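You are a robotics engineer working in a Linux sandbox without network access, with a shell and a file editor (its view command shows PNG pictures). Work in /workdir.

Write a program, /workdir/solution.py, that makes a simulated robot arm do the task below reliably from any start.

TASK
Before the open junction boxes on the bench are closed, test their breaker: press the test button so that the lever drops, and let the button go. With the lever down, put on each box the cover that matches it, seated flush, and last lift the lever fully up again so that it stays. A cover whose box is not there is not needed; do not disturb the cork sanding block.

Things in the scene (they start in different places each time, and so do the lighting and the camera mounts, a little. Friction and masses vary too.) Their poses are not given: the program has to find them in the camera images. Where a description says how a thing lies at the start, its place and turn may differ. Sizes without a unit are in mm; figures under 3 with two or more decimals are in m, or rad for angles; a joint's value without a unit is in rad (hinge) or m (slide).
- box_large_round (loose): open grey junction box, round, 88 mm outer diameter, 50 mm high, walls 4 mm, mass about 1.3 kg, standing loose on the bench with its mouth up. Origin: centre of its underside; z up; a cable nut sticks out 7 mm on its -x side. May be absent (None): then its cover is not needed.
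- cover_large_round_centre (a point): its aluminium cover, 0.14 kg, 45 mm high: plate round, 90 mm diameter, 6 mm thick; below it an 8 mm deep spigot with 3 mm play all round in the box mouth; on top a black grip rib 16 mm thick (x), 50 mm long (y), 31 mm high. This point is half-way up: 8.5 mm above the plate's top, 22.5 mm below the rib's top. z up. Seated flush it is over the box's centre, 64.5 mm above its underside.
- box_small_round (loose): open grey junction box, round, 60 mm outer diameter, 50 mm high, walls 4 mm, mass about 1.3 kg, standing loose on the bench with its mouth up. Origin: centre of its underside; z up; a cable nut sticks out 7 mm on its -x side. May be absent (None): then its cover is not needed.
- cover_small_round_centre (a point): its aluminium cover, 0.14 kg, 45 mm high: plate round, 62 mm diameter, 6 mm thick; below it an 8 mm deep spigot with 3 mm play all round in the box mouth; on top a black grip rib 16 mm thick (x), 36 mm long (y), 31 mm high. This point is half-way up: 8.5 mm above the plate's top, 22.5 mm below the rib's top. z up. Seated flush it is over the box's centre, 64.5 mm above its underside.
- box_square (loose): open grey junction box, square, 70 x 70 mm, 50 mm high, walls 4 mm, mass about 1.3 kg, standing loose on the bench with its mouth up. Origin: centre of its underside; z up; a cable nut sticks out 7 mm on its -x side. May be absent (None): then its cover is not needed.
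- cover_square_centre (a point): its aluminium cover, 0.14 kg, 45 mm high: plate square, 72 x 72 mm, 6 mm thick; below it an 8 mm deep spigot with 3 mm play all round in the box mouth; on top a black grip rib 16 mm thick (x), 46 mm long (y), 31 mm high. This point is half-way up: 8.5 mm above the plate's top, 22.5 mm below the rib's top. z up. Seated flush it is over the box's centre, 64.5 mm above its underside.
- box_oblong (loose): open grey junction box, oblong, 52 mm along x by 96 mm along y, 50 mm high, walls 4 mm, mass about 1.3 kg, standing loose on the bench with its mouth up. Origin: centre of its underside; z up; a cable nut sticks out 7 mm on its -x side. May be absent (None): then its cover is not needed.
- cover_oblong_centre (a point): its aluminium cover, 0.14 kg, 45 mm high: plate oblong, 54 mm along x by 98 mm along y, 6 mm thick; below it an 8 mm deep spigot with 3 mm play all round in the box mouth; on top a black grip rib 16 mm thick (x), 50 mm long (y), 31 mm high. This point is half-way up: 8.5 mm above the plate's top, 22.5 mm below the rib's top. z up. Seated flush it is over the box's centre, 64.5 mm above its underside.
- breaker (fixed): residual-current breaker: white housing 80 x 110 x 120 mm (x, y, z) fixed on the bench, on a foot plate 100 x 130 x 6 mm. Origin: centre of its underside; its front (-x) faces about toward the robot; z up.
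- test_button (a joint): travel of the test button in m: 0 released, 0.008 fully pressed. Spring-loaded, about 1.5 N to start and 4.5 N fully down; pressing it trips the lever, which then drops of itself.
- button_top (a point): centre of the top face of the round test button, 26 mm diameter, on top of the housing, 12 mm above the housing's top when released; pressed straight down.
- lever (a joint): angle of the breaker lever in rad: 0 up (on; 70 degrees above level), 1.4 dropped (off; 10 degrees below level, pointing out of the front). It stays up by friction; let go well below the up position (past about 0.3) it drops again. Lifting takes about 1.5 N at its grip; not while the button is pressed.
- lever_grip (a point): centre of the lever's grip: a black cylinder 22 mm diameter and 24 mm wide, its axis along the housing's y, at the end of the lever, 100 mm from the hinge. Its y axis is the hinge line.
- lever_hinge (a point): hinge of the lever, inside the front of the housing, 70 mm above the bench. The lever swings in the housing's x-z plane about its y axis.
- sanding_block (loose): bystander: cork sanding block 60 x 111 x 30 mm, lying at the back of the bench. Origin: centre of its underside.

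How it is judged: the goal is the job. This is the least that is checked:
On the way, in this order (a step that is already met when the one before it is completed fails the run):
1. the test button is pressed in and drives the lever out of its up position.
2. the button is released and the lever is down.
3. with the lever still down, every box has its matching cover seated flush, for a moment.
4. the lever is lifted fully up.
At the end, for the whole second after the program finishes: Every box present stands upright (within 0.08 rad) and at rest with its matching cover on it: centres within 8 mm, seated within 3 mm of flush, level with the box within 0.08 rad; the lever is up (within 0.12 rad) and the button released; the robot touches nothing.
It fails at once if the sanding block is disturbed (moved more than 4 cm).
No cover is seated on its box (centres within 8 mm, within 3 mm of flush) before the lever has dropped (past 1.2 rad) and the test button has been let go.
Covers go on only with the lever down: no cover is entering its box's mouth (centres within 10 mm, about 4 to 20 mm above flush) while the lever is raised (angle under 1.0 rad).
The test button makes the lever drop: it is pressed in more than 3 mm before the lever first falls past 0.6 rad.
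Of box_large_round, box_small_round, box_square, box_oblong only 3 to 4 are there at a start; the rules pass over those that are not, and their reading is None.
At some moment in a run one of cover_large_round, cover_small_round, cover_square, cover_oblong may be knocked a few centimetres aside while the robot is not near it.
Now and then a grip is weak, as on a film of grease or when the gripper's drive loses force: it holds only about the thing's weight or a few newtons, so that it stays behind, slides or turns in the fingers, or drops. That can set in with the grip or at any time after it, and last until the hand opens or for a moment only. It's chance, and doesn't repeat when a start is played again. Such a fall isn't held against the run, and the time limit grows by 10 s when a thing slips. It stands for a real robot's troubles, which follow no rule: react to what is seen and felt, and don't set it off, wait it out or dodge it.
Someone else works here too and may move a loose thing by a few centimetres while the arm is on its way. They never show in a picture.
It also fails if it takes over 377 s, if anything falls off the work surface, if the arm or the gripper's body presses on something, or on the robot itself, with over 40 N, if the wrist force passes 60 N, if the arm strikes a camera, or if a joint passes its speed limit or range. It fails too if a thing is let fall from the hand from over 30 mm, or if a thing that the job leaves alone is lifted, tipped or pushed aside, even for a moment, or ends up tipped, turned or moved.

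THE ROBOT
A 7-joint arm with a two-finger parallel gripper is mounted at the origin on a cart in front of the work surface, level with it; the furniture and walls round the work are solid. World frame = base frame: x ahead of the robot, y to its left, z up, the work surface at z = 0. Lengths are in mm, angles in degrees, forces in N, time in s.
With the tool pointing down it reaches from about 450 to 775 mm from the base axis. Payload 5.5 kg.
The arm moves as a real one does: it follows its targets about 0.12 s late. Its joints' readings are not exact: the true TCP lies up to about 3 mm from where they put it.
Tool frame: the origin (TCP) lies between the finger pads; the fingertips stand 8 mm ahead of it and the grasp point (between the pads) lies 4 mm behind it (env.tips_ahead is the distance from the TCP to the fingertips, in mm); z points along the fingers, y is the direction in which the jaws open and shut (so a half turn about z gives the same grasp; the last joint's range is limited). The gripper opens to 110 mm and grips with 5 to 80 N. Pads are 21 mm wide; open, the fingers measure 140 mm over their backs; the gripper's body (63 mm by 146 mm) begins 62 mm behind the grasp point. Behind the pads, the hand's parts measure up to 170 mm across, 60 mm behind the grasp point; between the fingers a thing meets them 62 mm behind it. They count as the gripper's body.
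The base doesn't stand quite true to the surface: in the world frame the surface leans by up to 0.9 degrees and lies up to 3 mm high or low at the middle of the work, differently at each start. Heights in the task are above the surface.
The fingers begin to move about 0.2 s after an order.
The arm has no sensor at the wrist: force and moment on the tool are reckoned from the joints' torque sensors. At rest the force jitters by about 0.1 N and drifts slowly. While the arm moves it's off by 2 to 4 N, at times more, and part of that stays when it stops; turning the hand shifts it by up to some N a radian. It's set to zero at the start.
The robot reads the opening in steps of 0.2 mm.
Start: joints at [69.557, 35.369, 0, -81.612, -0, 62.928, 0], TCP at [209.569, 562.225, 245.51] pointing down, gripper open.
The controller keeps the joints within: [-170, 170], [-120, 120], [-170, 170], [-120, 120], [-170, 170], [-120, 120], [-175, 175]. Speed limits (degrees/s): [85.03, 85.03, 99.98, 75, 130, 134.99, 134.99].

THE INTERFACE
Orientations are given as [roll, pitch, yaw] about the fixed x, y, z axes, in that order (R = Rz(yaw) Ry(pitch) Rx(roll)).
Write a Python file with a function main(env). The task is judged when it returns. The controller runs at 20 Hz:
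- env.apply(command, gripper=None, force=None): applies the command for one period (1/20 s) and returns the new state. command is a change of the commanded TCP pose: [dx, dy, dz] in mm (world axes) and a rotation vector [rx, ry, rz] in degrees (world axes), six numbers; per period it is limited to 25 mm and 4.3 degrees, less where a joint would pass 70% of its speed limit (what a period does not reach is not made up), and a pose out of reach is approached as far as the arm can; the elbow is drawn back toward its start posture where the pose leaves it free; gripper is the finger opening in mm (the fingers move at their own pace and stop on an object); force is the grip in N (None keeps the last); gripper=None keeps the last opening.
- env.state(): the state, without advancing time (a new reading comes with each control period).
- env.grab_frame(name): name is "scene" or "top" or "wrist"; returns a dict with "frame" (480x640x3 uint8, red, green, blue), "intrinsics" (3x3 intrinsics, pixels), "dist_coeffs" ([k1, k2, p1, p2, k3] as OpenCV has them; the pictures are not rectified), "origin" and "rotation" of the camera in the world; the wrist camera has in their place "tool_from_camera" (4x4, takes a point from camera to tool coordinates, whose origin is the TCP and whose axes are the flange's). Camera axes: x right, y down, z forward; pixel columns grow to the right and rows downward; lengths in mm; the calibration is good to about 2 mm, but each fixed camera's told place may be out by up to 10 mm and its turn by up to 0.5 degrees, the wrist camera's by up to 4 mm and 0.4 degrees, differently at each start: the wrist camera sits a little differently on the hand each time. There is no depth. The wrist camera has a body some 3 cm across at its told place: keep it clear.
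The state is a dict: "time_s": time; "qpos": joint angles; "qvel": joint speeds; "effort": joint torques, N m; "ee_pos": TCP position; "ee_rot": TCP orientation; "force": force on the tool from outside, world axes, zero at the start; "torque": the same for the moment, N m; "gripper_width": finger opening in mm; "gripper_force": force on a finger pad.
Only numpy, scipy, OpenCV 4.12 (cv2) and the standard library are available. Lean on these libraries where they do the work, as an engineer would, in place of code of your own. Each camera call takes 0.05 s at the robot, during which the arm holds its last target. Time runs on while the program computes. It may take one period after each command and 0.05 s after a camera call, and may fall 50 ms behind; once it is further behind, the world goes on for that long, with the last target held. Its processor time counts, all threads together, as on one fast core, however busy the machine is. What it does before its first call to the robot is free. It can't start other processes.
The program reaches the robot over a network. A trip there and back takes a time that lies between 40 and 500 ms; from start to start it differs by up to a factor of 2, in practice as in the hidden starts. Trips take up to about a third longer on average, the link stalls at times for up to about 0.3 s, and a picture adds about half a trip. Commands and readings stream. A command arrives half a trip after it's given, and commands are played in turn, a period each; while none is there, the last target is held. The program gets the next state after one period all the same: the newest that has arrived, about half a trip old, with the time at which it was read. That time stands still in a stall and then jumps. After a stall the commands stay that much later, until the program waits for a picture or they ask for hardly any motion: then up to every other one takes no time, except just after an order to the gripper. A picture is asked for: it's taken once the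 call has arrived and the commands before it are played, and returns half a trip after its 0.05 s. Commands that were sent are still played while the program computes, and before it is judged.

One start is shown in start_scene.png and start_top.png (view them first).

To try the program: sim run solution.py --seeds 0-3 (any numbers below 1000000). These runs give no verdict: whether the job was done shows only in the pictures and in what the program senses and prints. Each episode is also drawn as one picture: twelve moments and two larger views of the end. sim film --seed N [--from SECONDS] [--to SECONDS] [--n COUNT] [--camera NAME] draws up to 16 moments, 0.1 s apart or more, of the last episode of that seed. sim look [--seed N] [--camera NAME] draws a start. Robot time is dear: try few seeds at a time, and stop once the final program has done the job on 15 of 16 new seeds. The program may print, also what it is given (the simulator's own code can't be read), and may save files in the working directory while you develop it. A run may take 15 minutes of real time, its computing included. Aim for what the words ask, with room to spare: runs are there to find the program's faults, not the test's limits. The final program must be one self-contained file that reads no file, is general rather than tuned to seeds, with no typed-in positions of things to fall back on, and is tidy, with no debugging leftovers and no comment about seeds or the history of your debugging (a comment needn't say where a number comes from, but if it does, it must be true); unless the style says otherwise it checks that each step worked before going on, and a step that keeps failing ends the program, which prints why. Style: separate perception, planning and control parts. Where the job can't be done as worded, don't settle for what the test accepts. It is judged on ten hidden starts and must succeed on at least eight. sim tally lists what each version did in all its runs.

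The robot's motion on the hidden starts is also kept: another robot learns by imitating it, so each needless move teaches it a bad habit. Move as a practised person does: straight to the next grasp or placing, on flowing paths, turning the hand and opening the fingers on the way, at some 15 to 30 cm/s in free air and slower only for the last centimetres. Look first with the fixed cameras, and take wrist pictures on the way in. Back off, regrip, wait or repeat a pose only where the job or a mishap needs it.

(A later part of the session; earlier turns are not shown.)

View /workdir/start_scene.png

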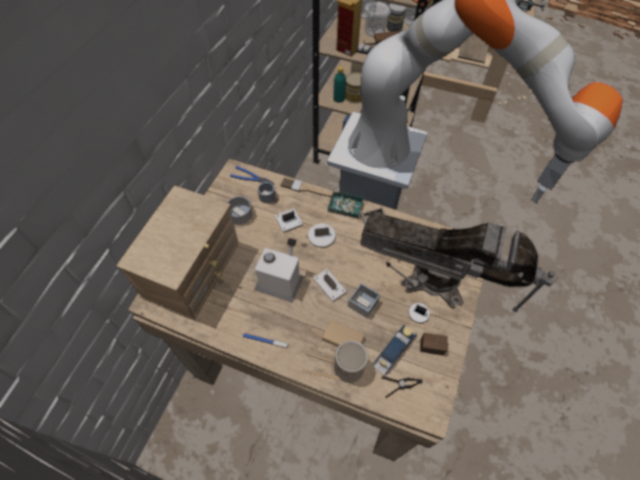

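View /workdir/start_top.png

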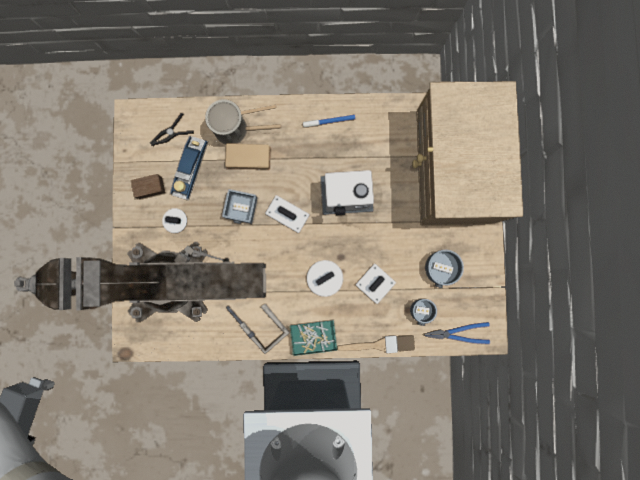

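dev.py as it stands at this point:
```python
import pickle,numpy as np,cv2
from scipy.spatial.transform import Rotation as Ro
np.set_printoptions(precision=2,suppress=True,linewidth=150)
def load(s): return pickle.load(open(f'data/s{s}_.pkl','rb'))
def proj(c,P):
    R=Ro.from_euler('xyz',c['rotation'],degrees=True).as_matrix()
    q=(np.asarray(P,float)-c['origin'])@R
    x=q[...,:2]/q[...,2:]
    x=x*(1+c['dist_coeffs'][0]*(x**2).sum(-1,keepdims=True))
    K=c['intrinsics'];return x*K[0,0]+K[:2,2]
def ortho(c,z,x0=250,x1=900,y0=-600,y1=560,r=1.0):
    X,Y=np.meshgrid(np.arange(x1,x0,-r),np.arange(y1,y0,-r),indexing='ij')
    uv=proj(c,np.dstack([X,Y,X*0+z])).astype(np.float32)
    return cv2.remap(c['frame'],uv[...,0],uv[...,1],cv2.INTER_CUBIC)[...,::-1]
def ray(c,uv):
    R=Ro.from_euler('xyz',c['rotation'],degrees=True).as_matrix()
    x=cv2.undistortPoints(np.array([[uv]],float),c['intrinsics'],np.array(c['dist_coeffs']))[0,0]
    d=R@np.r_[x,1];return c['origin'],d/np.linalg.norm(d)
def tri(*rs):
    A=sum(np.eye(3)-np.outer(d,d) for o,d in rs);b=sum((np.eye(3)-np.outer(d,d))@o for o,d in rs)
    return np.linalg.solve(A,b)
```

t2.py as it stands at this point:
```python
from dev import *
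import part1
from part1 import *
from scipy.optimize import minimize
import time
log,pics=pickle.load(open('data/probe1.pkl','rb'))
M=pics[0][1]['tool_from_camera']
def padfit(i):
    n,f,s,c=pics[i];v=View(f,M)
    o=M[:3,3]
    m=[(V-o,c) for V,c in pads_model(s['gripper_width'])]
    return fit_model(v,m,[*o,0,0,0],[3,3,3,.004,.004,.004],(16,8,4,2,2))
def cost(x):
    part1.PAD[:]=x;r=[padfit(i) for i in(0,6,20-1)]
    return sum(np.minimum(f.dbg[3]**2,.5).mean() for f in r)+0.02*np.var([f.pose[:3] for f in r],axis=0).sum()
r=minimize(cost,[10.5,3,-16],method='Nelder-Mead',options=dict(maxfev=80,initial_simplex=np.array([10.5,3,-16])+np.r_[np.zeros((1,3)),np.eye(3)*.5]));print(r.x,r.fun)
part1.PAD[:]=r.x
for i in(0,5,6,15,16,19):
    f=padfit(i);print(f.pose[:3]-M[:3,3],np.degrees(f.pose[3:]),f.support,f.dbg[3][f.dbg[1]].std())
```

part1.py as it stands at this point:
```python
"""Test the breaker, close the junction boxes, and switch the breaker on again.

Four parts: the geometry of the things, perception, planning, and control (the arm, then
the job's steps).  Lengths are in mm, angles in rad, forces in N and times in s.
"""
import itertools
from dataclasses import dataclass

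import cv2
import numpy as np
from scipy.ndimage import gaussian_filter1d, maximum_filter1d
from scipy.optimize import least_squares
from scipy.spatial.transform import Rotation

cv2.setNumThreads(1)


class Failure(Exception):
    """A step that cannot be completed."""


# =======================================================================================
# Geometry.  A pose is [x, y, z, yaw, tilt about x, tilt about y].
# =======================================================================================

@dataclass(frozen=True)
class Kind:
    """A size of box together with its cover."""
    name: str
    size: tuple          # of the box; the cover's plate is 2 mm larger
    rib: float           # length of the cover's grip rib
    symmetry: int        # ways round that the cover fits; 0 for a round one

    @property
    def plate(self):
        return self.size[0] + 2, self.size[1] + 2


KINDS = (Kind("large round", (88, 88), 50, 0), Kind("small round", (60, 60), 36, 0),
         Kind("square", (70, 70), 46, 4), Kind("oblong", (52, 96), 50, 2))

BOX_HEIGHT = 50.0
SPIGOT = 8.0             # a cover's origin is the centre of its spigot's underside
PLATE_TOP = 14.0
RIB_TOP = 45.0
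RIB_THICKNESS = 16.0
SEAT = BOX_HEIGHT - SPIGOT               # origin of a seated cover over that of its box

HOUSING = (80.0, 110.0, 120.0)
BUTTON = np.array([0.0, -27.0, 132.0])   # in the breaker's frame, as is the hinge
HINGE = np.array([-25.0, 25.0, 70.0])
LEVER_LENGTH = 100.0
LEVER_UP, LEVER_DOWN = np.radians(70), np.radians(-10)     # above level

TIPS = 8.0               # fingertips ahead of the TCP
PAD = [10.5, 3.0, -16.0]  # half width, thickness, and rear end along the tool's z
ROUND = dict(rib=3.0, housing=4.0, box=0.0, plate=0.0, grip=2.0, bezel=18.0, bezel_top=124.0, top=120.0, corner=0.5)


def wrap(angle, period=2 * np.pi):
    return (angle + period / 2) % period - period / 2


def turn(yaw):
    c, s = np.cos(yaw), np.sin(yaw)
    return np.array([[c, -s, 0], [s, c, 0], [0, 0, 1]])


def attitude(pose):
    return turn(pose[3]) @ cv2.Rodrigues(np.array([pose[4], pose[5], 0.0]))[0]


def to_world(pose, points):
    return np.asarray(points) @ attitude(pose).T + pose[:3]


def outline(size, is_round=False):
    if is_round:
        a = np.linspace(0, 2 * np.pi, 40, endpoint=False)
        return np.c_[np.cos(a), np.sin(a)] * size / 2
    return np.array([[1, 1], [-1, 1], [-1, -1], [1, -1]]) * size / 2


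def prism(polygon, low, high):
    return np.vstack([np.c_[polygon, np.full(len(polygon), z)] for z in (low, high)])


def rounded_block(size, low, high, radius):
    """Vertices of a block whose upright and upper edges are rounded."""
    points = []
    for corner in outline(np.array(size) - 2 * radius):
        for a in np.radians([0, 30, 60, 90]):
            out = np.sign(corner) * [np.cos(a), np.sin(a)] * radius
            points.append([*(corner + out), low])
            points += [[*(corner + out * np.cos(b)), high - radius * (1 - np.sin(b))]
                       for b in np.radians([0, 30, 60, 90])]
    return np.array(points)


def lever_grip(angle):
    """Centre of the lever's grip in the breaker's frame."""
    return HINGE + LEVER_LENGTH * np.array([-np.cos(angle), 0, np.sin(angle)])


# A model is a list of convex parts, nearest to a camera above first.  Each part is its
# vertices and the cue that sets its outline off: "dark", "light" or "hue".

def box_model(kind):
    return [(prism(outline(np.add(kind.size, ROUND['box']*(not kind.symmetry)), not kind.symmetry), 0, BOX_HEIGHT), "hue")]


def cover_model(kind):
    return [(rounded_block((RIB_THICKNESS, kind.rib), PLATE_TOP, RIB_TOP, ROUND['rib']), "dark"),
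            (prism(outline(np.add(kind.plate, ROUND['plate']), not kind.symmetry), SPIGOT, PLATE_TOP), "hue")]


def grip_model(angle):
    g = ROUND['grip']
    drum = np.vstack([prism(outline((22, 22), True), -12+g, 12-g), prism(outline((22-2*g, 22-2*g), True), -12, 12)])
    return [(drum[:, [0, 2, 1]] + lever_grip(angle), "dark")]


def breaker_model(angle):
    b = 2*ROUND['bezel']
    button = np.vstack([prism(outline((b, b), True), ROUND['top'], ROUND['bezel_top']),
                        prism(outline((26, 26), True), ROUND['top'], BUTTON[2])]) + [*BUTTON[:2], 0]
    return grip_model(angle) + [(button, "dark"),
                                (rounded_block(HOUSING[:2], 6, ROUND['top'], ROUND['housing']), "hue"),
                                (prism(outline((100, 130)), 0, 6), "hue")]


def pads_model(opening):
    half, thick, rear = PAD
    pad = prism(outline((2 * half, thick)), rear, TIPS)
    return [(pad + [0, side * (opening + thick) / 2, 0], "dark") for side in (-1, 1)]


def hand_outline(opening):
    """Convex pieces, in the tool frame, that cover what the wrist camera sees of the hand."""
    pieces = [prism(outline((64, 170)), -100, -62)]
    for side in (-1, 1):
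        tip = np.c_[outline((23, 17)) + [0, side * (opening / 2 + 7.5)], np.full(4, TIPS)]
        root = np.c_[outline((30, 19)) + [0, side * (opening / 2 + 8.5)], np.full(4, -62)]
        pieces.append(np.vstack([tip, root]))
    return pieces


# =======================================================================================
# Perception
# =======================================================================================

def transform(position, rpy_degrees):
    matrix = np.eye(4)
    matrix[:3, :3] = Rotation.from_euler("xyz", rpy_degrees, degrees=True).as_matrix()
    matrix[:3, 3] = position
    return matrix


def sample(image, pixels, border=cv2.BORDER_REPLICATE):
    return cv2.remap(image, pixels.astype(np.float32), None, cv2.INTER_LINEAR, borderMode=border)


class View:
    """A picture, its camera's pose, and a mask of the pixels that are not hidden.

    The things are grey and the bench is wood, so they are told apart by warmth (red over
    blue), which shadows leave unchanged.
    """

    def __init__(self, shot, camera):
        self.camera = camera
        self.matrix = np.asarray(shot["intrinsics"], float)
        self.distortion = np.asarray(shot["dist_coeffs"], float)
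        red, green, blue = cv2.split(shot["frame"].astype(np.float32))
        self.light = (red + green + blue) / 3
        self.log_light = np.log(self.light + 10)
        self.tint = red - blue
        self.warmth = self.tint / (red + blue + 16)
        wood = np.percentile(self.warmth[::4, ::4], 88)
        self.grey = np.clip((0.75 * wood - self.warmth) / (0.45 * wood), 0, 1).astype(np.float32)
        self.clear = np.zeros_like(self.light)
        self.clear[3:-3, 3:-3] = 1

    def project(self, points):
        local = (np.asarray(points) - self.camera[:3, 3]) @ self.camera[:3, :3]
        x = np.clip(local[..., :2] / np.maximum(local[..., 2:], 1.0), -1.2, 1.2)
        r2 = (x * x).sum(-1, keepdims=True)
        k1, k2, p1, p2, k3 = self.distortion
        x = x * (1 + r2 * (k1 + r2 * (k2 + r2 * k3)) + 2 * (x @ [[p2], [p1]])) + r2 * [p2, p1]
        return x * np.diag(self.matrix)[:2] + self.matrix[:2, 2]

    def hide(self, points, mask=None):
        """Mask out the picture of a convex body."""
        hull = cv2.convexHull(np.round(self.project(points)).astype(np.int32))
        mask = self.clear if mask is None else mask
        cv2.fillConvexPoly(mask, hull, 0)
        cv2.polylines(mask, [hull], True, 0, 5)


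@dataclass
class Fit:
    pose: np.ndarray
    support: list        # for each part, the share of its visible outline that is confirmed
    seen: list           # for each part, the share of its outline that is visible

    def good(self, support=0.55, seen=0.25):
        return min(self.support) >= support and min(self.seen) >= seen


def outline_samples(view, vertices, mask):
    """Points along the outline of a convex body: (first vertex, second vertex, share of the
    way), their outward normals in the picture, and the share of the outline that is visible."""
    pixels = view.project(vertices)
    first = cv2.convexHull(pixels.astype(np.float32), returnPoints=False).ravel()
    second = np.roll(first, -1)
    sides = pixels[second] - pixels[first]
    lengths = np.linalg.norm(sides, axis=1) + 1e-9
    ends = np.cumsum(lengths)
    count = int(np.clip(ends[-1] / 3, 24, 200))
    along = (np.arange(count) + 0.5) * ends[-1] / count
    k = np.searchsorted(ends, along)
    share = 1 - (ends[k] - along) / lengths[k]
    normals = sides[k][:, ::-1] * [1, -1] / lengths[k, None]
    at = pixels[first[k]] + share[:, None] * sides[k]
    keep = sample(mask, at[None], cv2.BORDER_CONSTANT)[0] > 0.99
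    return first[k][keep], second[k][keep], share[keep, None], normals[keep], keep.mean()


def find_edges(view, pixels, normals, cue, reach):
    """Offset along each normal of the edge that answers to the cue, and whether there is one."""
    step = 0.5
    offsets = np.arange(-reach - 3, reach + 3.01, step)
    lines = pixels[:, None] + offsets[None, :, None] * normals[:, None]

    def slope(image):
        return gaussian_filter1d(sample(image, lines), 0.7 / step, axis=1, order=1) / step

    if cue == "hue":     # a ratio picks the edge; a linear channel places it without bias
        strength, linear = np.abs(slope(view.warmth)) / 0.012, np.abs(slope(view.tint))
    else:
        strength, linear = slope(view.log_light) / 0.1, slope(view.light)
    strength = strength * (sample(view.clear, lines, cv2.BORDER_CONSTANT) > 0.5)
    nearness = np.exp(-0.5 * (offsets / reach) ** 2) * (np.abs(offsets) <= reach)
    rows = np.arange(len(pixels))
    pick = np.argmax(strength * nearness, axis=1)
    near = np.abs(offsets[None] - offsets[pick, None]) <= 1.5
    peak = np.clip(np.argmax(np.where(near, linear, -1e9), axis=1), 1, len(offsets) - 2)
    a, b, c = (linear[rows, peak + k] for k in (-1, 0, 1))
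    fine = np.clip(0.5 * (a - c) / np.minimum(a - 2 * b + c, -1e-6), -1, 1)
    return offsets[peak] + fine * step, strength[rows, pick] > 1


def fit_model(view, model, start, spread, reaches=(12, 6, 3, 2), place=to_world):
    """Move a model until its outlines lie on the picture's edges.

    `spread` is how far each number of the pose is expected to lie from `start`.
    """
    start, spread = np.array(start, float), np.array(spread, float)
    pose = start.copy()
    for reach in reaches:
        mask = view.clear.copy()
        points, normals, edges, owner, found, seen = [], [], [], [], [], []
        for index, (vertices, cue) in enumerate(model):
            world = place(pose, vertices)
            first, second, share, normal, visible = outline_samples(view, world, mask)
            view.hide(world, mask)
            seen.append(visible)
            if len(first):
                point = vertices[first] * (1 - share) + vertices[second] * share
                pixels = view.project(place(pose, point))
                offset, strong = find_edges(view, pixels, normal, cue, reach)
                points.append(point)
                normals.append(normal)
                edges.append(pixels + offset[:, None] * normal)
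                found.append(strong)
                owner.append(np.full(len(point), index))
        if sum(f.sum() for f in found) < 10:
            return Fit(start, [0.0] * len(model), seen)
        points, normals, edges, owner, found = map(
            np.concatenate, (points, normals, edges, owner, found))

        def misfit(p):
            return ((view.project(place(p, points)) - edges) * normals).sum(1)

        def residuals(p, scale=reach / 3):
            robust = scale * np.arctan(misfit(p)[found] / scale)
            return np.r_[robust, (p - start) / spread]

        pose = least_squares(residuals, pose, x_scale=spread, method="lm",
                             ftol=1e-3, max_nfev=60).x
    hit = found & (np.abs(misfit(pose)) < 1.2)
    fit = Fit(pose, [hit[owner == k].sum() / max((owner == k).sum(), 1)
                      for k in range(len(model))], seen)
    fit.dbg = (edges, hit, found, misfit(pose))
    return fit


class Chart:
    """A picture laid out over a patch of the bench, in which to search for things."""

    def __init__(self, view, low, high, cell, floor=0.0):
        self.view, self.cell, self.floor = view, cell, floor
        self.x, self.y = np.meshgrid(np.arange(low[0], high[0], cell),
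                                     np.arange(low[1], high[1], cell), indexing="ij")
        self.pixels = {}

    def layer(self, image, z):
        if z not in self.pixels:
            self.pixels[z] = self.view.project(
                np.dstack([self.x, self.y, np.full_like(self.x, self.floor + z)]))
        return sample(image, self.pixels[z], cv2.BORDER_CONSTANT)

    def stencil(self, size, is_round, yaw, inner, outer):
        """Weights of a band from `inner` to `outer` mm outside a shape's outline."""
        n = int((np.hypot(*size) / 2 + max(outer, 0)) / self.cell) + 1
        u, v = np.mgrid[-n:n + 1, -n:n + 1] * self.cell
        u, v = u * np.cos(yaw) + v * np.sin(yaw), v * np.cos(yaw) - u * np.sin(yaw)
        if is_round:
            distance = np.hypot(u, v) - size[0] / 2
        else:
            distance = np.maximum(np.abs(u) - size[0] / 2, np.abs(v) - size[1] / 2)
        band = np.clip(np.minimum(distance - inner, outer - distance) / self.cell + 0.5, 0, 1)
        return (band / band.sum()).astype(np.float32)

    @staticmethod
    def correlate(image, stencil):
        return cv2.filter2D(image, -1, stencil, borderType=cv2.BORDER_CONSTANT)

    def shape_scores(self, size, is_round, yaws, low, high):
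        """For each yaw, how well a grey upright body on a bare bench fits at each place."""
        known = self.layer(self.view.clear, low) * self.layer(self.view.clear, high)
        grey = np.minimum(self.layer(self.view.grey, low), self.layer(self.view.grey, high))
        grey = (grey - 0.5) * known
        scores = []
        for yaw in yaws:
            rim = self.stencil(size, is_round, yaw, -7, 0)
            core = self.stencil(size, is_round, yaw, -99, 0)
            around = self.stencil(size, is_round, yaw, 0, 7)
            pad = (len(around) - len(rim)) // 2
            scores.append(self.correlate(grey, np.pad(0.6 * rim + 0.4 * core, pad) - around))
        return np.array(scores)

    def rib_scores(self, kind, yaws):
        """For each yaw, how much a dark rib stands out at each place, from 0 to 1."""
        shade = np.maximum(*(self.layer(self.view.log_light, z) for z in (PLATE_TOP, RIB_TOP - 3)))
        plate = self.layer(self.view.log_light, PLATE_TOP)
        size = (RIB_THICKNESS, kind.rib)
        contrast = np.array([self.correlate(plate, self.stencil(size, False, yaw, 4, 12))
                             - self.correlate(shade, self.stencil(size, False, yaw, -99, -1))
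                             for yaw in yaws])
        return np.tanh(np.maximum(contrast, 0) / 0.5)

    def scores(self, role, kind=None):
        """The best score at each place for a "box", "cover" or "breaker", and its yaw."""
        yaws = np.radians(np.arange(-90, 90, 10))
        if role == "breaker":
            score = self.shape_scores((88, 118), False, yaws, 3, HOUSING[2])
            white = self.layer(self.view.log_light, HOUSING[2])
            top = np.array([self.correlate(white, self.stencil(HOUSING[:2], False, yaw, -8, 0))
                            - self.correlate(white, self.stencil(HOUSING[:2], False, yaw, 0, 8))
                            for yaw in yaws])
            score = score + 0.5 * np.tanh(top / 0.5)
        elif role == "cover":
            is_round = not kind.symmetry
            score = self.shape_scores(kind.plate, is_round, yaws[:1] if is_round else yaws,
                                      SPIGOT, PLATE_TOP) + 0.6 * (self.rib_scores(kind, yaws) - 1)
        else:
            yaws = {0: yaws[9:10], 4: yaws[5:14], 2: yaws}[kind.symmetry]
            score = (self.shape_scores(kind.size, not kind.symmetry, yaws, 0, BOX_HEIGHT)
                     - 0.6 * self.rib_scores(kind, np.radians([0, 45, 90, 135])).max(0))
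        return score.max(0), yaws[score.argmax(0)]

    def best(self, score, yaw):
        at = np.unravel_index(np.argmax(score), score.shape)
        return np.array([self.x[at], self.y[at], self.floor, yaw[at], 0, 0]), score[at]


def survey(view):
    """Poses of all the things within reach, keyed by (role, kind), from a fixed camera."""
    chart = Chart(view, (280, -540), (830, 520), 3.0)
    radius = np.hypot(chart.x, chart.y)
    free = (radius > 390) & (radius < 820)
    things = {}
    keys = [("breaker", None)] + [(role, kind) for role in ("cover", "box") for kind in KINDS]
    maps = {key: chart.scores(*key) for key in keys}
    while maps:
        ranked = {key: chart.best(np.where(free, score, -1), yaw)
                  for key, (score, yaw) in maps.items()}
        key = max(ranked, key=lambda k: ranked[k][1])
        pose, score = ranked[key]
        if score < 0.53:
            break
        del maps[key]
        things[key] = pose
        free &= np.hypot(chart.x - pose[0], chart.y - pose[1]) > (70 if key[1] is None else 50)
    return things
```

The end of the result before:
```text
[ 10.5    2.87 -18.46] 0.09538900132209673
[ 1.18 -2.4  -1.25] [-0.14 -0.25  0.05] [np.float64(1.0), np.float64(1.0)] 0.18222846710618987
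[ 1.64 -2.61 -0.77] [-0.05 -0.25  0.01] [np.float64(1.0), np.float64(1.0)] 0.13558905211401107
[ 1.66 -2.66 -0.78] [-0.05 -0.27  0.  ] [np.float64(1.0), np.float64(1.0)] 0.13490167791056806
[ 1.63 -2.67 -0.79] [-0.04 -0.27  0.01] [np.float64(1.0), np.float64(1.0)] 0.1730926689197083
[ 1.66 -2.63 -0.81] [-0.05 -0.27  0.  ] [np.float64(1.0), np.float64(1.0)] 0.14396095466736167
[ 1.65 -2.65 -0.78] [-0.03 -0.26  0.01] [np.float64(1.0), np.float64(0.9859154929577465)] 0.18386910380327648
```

```bash
cd /workdir; sed -i 's/^PAD = .*#/PAD = [10.5, 2.9, -18.4]  #/' part1.py; cat >> part1.py <<'E'


def calibrate_mount(shot, opening):
    """The wrist camera's pose in the tool frame, corrected by where it sees the finger pads."""
    told = np.asarray(shot["tool_from_camera"], float)
    lens = told[:3, 3]
    model = [(vertices - lens, cue) for vertices, cue in pads_model(opening)]
    fit = fit_model(View(shot, told), model, [*lens, 0, 0, 0], [3, 3, 3, 0.004, 0.004, 0.004],
                    reaches=(16, 8, 4, 2))
    if not fit.good():
        return None
    back = attitude(fit.pose).T
    mount = np.eye(4)
    mount[:3, :3] = back @ told[:3, :3]
    mount[:3, 3] = lens + back @ (lens - fit.pose[:3])
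    return mount


ON_BENCH = (20, 20, 6, 0.3, 0.012, 0.012)      # spread of a pose found on the chart


def locate(view, role, kind, near, reach=75):
    """Find a thing within `reach` of where it was, in a wrist picture; None if it isn't seen."""
    chart = Chart(view, near[:2] - reach - 65, near[:2] + reach + 65, 3.0, near[2])
    score, yaw = chart.scores(role, kind)
    distance = np.hypot(chart.x - near[0], chart.y - near[1])
    start, best = chart.best(np.where(distance < reach, score, -1), yaw)
    model = {"box": box_model, "cover": cover_model}[role](kind) if kind else breaker_model(LEVER_UP)
    fit = fit_model(view, model, start, ON_BENCH)
    fit.best = best
    return fit
E
cat > t3.py <<'E'
from dev import *
import part1
from part1 import *
import time
log,pics=pickle.load(open('data/probe1.pkl','rb'))
M=calibrate_mount(pics[0][1],pics[0][2]['gripper_width'])
c=load(0)['top'];th=survey(View(c,transform(c['origin'],c['rotation'])))
def wv(i):
    n,f,s,c=pics[i];T=transform(s['ee_pos'],s['ee_rot']);v=View(f,T@M);v.T=T
    for p in hand_outline(s['gripper_width']): v.hide(p@T[:3,:3].T+T[:3,3])
    return v
def draw(i,v,f):
    im=pics[i][1]['frame'][...,::-1].copy();im[v.clear==0]//=2;im[v.clear==0]+=40
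    e,h,fo,m=f.dbg
    for p,a,b in zip(e,h,fo): cv2.circle(im,tuple(p.round().astype(int)),1,(0,255,0) if a else (0,0,255) if b else (255,0,0),-1)
    return im
L,S,Q,O=KINDS
cases=[('breaker',None,[1,2]),('cover',L,[1,2,4,5,6,7]),('cover',O,[5,18]),('cover',Q,[15,16]),('cover',S,[1,19]),('box',L,[10,11]),('box',S,[1,2,5,6,9,17,19]),('box',Q,[5,6,9,17,18,19]),('box',O,[18])]
if __name__=='__main__':
  ims=[]
  for r,k,idx in cases:
    for i in idx:
        v=wv(i);t=time.process_time();f=locate(v,r,k,th[r,k])
        print(r,k and k.name,i,f.pose[:3],np.degrees(f.pose[3:]),np.array(f.support),np.array(f.seen),'%.2f %.2f t%.2f'%(f.best,f.dbg[3][f.dbg[1]].std(),time.process_time()-t))
        ims.append(draw(i,v,f))
  cv2.imwrite('m.png',np.vstack([np.hstack([ims[j] for j in r]) for r in((0,1,6),(7,9,11),(15,19,24),(26,27,29))]))
E
python3 t3.py
```

View /workdir/m.png

```text
breaker None 1 [659.3  -88.29  22.55] [0.83 0.07 0.37] [0.24 0.04 0.61 0.  ] [1.   1.   1.   0.26] 1.13 0.19 t0.08
breaker None 2 [654.82 -88.31  13.27] [0.95 0.61 2.01] [0.43 0.03 0.56 0.  ] [1.   1.   0.94 0.25] 1.03 0.38 t0.08
cover large round 1 [ 429.97 -183.68   -2.5 ] [-6.07  0.2   0.12] [0.68 1.  ] [1.   0.92] 0.82 0.36 t0.04
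cover large round 2 [ 431.75 -182.67    2.2 ] [ 2.31 -0.01  0.09] [0.47 0.96] [0.29 0.5 ] 0.38 0.35 t0.04
cover large round 4 [ 430.52 -183.39    0.23] [ 3.32 -0.06 -0.1 ] [0.41 0.98] [0.29 0.49] 0.38 0.30 t0.04
cover large round 5 [ 433.23 -184.96    0.49] [-4.23 -0.03 -0.11] [0.87 1.  ] [1. 1.] 0.87 0.29 t0.04
cover large round 6 [ 433.24 -184.94    0.51] [-4.26  0.22 -0.09] [0.86 1.  ] [1. 1.] 0.87 0.32 t0.04
cover large round 7 [ 433.12 -184.64    2.01] [-4.14  0.42 -0.08] [0.71 0.98] [0.54 0.45] 0.40 0.41 t0.04
cover oblong 5 [ 428.66 -318.51    0.09] [-19.94   0.03  -0.23] [0.46 0.98] [0.41 0.56] 0.45 0.31 t0.06
cover oblong 18 [ 429.57 -316.91    0.5 ] [-20.13   0.43   0.14] [0.84 1.  ] [1.   0.95] 0.81 0.42 t0.06
cover square 15 [644.46 166.56   3.87] [65.24  0.13  0.1 ] [0.37 1.  ] [0.51 0.55] 0.41 0.30 t0.06
cover square 16 [646.01 167.82   3.94] [65.16  0.11  0.12] [0.66 1.  ] [1. 1.] 0.75 0.33 t0.06
cover small round 1 [642.87  64.88   1.63] [31.21  0.33 -0.31] [0.88 0.96] [1.   0.75] 0.67 0.48 t0.04
cover small round 19 [643.89  65.03   1.54] [29.19  0.26 -0.39] [0.62 0.97] [1.   0.86] 0.77 0.46 t0.05
box large round 10 [644.02 295.14   5.4 ] [ 0.34 -0.04 -0.03] [0.94] [1.] 0.75 0.27 t0.02
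box large round 11 [644.07 295.21   5.24] [ 0.88 -0.01 -0.04] [0.93] [1.] 0.74 0.24 t0.02
box small round 1 [445.29 -80.85  -2.5 ] [-3.98  0.04  0.1 ] [1.] [1.] 0.84 0.20 t0.03
box small round 2 [445.34 -80.74  -1.09] [-4.43  0.1   0.13] [0.99] [1.] 0.79 0.23 t0.02
box small round 5 [449.1  -82.7    0.84] [1.23 0.04 0.03] [0.91] [1.] 0.80 0.23 t0.02
box small round 6 [449.17 -82.49   1.01] [2.17 0.08 0.01] [0.91] [1.] 0.75 0.25 t0.02
box small round 9 [449.06 -82.75   0.87] [0.39 0.03 0.02] [0.92] [1.] 0.80 0.21 t0.02
box small round 17 [447.59 -81.44  -0.23] [-1.04  0.18  0.29] [1.] [1.] 0.80 0.23 t0.02
box small round 19 [446.88 -81.15  -0.21] [3.21 0.36 0.34] [0.99] [1.] 0.79 0.23 t0.02
box square 5 [ 568.08 -229.15    1.11] [-23.08   0.19   0.13] [1.] [0.99] 0.81 0.18 t0.03
box square 6 [ 568.12 -229.      1.41] [-23.13   0.34  -0.03] [1.] [0.59] 0.51 0.14 t0.03
box square 9 [ 568.06 -229.2     0.95] [-23.09   0.24   0.14] [0.92] [1.] 0.79 0.19 t0.03
box square 17 [ 567.21 -227.76    1.36] [-23.     0.22   0.07] [0.94] [1.] 0.73 0.20 t0.03
box square 18 [ 568.38 -228.43    1.71] [-23.03   0.22  -0.19] [0.93] [1.] 0.76 0.27 t0.03
box square 19 [ 566.81 -227.57    0.72] [-23.01   0.12   0.02] [0.95] [1.] 0.81 0.18 t0.03
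box oblong 18 [ 507.01 -366.44    0.33] [-16.35   0.33   0.09] [0.91] [0.79] 0.60 0.21 t0.04
```

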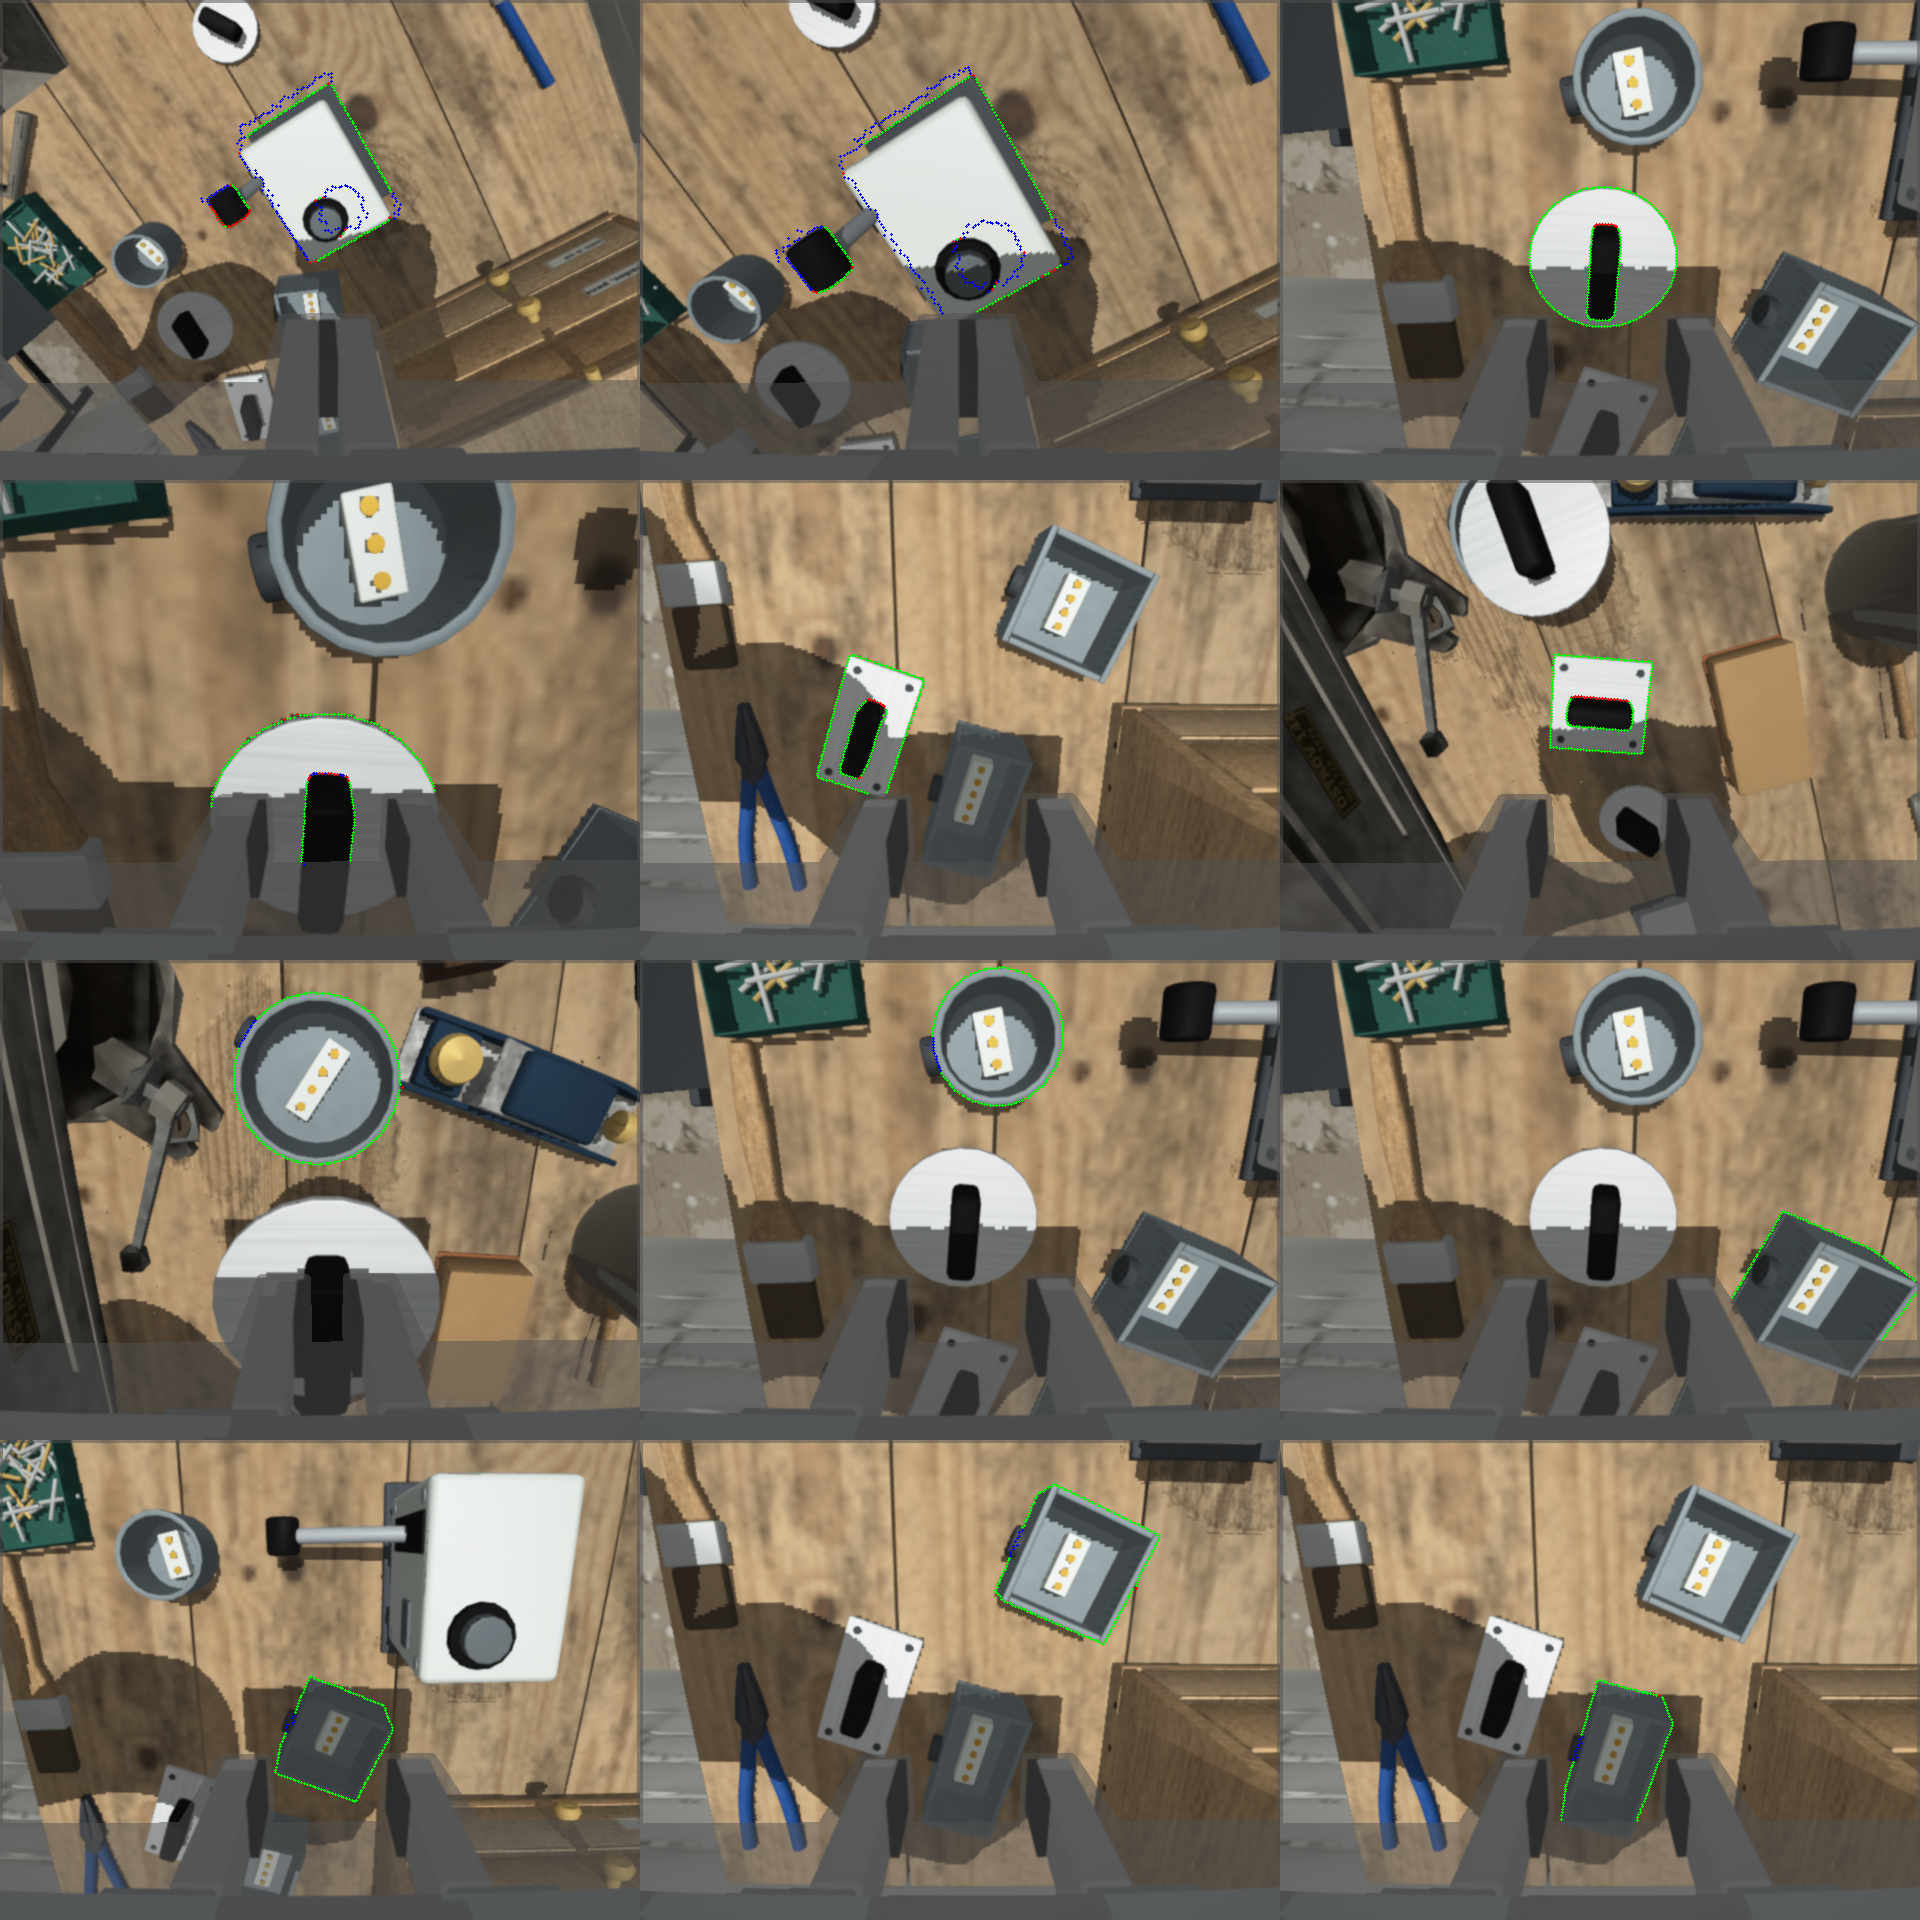

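```bash
cd /workdir; python3 - <<'E'
import re
s=open('part1.py').read()
a=s.index('def rounded_block');b=s.index('def lever_grip')
s=s[:a]+'''def rounded_block(size, low, high, radius):
    """Vertices of a block with rounded edges."""
    arc = np.radians([0, 30, 60, 90])
    octant = np.unique(np.round([[np.cos(a) * np.cos(b), np.sin(a) * np.cos(b), np.sin(b)]
                                 for a in arc for b in arc], 6), axis=0)
    core = np.array([*size, high - low]) / 2 - radius
    return np.vstack([(core + radius * octant) * signs + [0, 0, (low + high) / 2]
                      for signs in itertools.product((-1, 1), repeat=3)])


'''+s[b:]
s=s.replace("prism(outline((64, 170)), -100, -62)","prism(outline((42, 170)), -100, -66)").replace("rounded_block(HOUSING[:2], 6,","rounded_block(HOUSING[:2], 0,")
s=s.replace("""ROUND['housing']), "hue")""","""ROUND['housing']), "light")""").replace('''(100, 130)), 0, 6), "hue")''','''(100, 130)), 0, 6), "hue")''')
open('part1.py','w').write(s)
E
cat > t4.py <<'E'
from t3 import *
from scipy.optimize import minimize
R=part1.ROUND
def covcost(x):
    R['rib']=x[0];return np.mean([np.minimum(locate(VV[i],'cover',k,th['cover',k]).dbg[3]**2,1).mean() for k,i in((L,5),(L,6),(L,7),(O,18),(Q,16),(S,19))])
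VV={i:wv(i) for i in range(20)}
for r in (2,3,3.5,4,4.5,5,6): print(r,covcost([r]))
ims=[]
for i in (1,2,4,17):
    v=VV[i];X,Y=np.meshgrid(np.arange(720,500,-.25),np.arange(-10,-170,-.25),indexing='ij')
    im=sample(pics[i][1]['frame'][...,::-1].copy(),v.project(np.dstack([X,Y,X*0+123.5])))
    im[::40,::2]=(0,0,255);im[::2,::40]=(0,0,255);ims.append(im)
cv2.imwrite('m.png',np.vstack([np.hstack(ims[:2]),np.hstack(ims[2:])]))
def rr(i,uv):
    v=VV[i];x=cv2.undistortPoints(np.array([[uv]],float),v.matrix,v.distortion)[0,0];d=v.camera[:3,:3]@np.r_[x,1];return v.camera[:3,3],d/np.linalg.norm(d)
print('up',tri(rr(1,(229,206)),rr(2,(179,260))))
print('down',tri(rr(17,(283,96)),rr(19,(328,210)),rr(4,(157,248)),rr(5,(489,65)),rr(3,(101,298))))
print('button',tri(rr(1,(325,221)),rr(2,(328,272)),rr(17,(489,200))))
E
python3 t4.py
```

View /workdir/m.png

```text
2 0.24424288497564484
3 0.18546827795388335
3.5 0.1346658621341741
4 0.08755055420098908
4.5 0.07523211644091478
5 0.08714781522212434
6 0.1676615594747215
up [596.81 -68.86 169.32]
down [533.59 -69.44  56.78]
button [ 645.18 -121.26  133.48]
```

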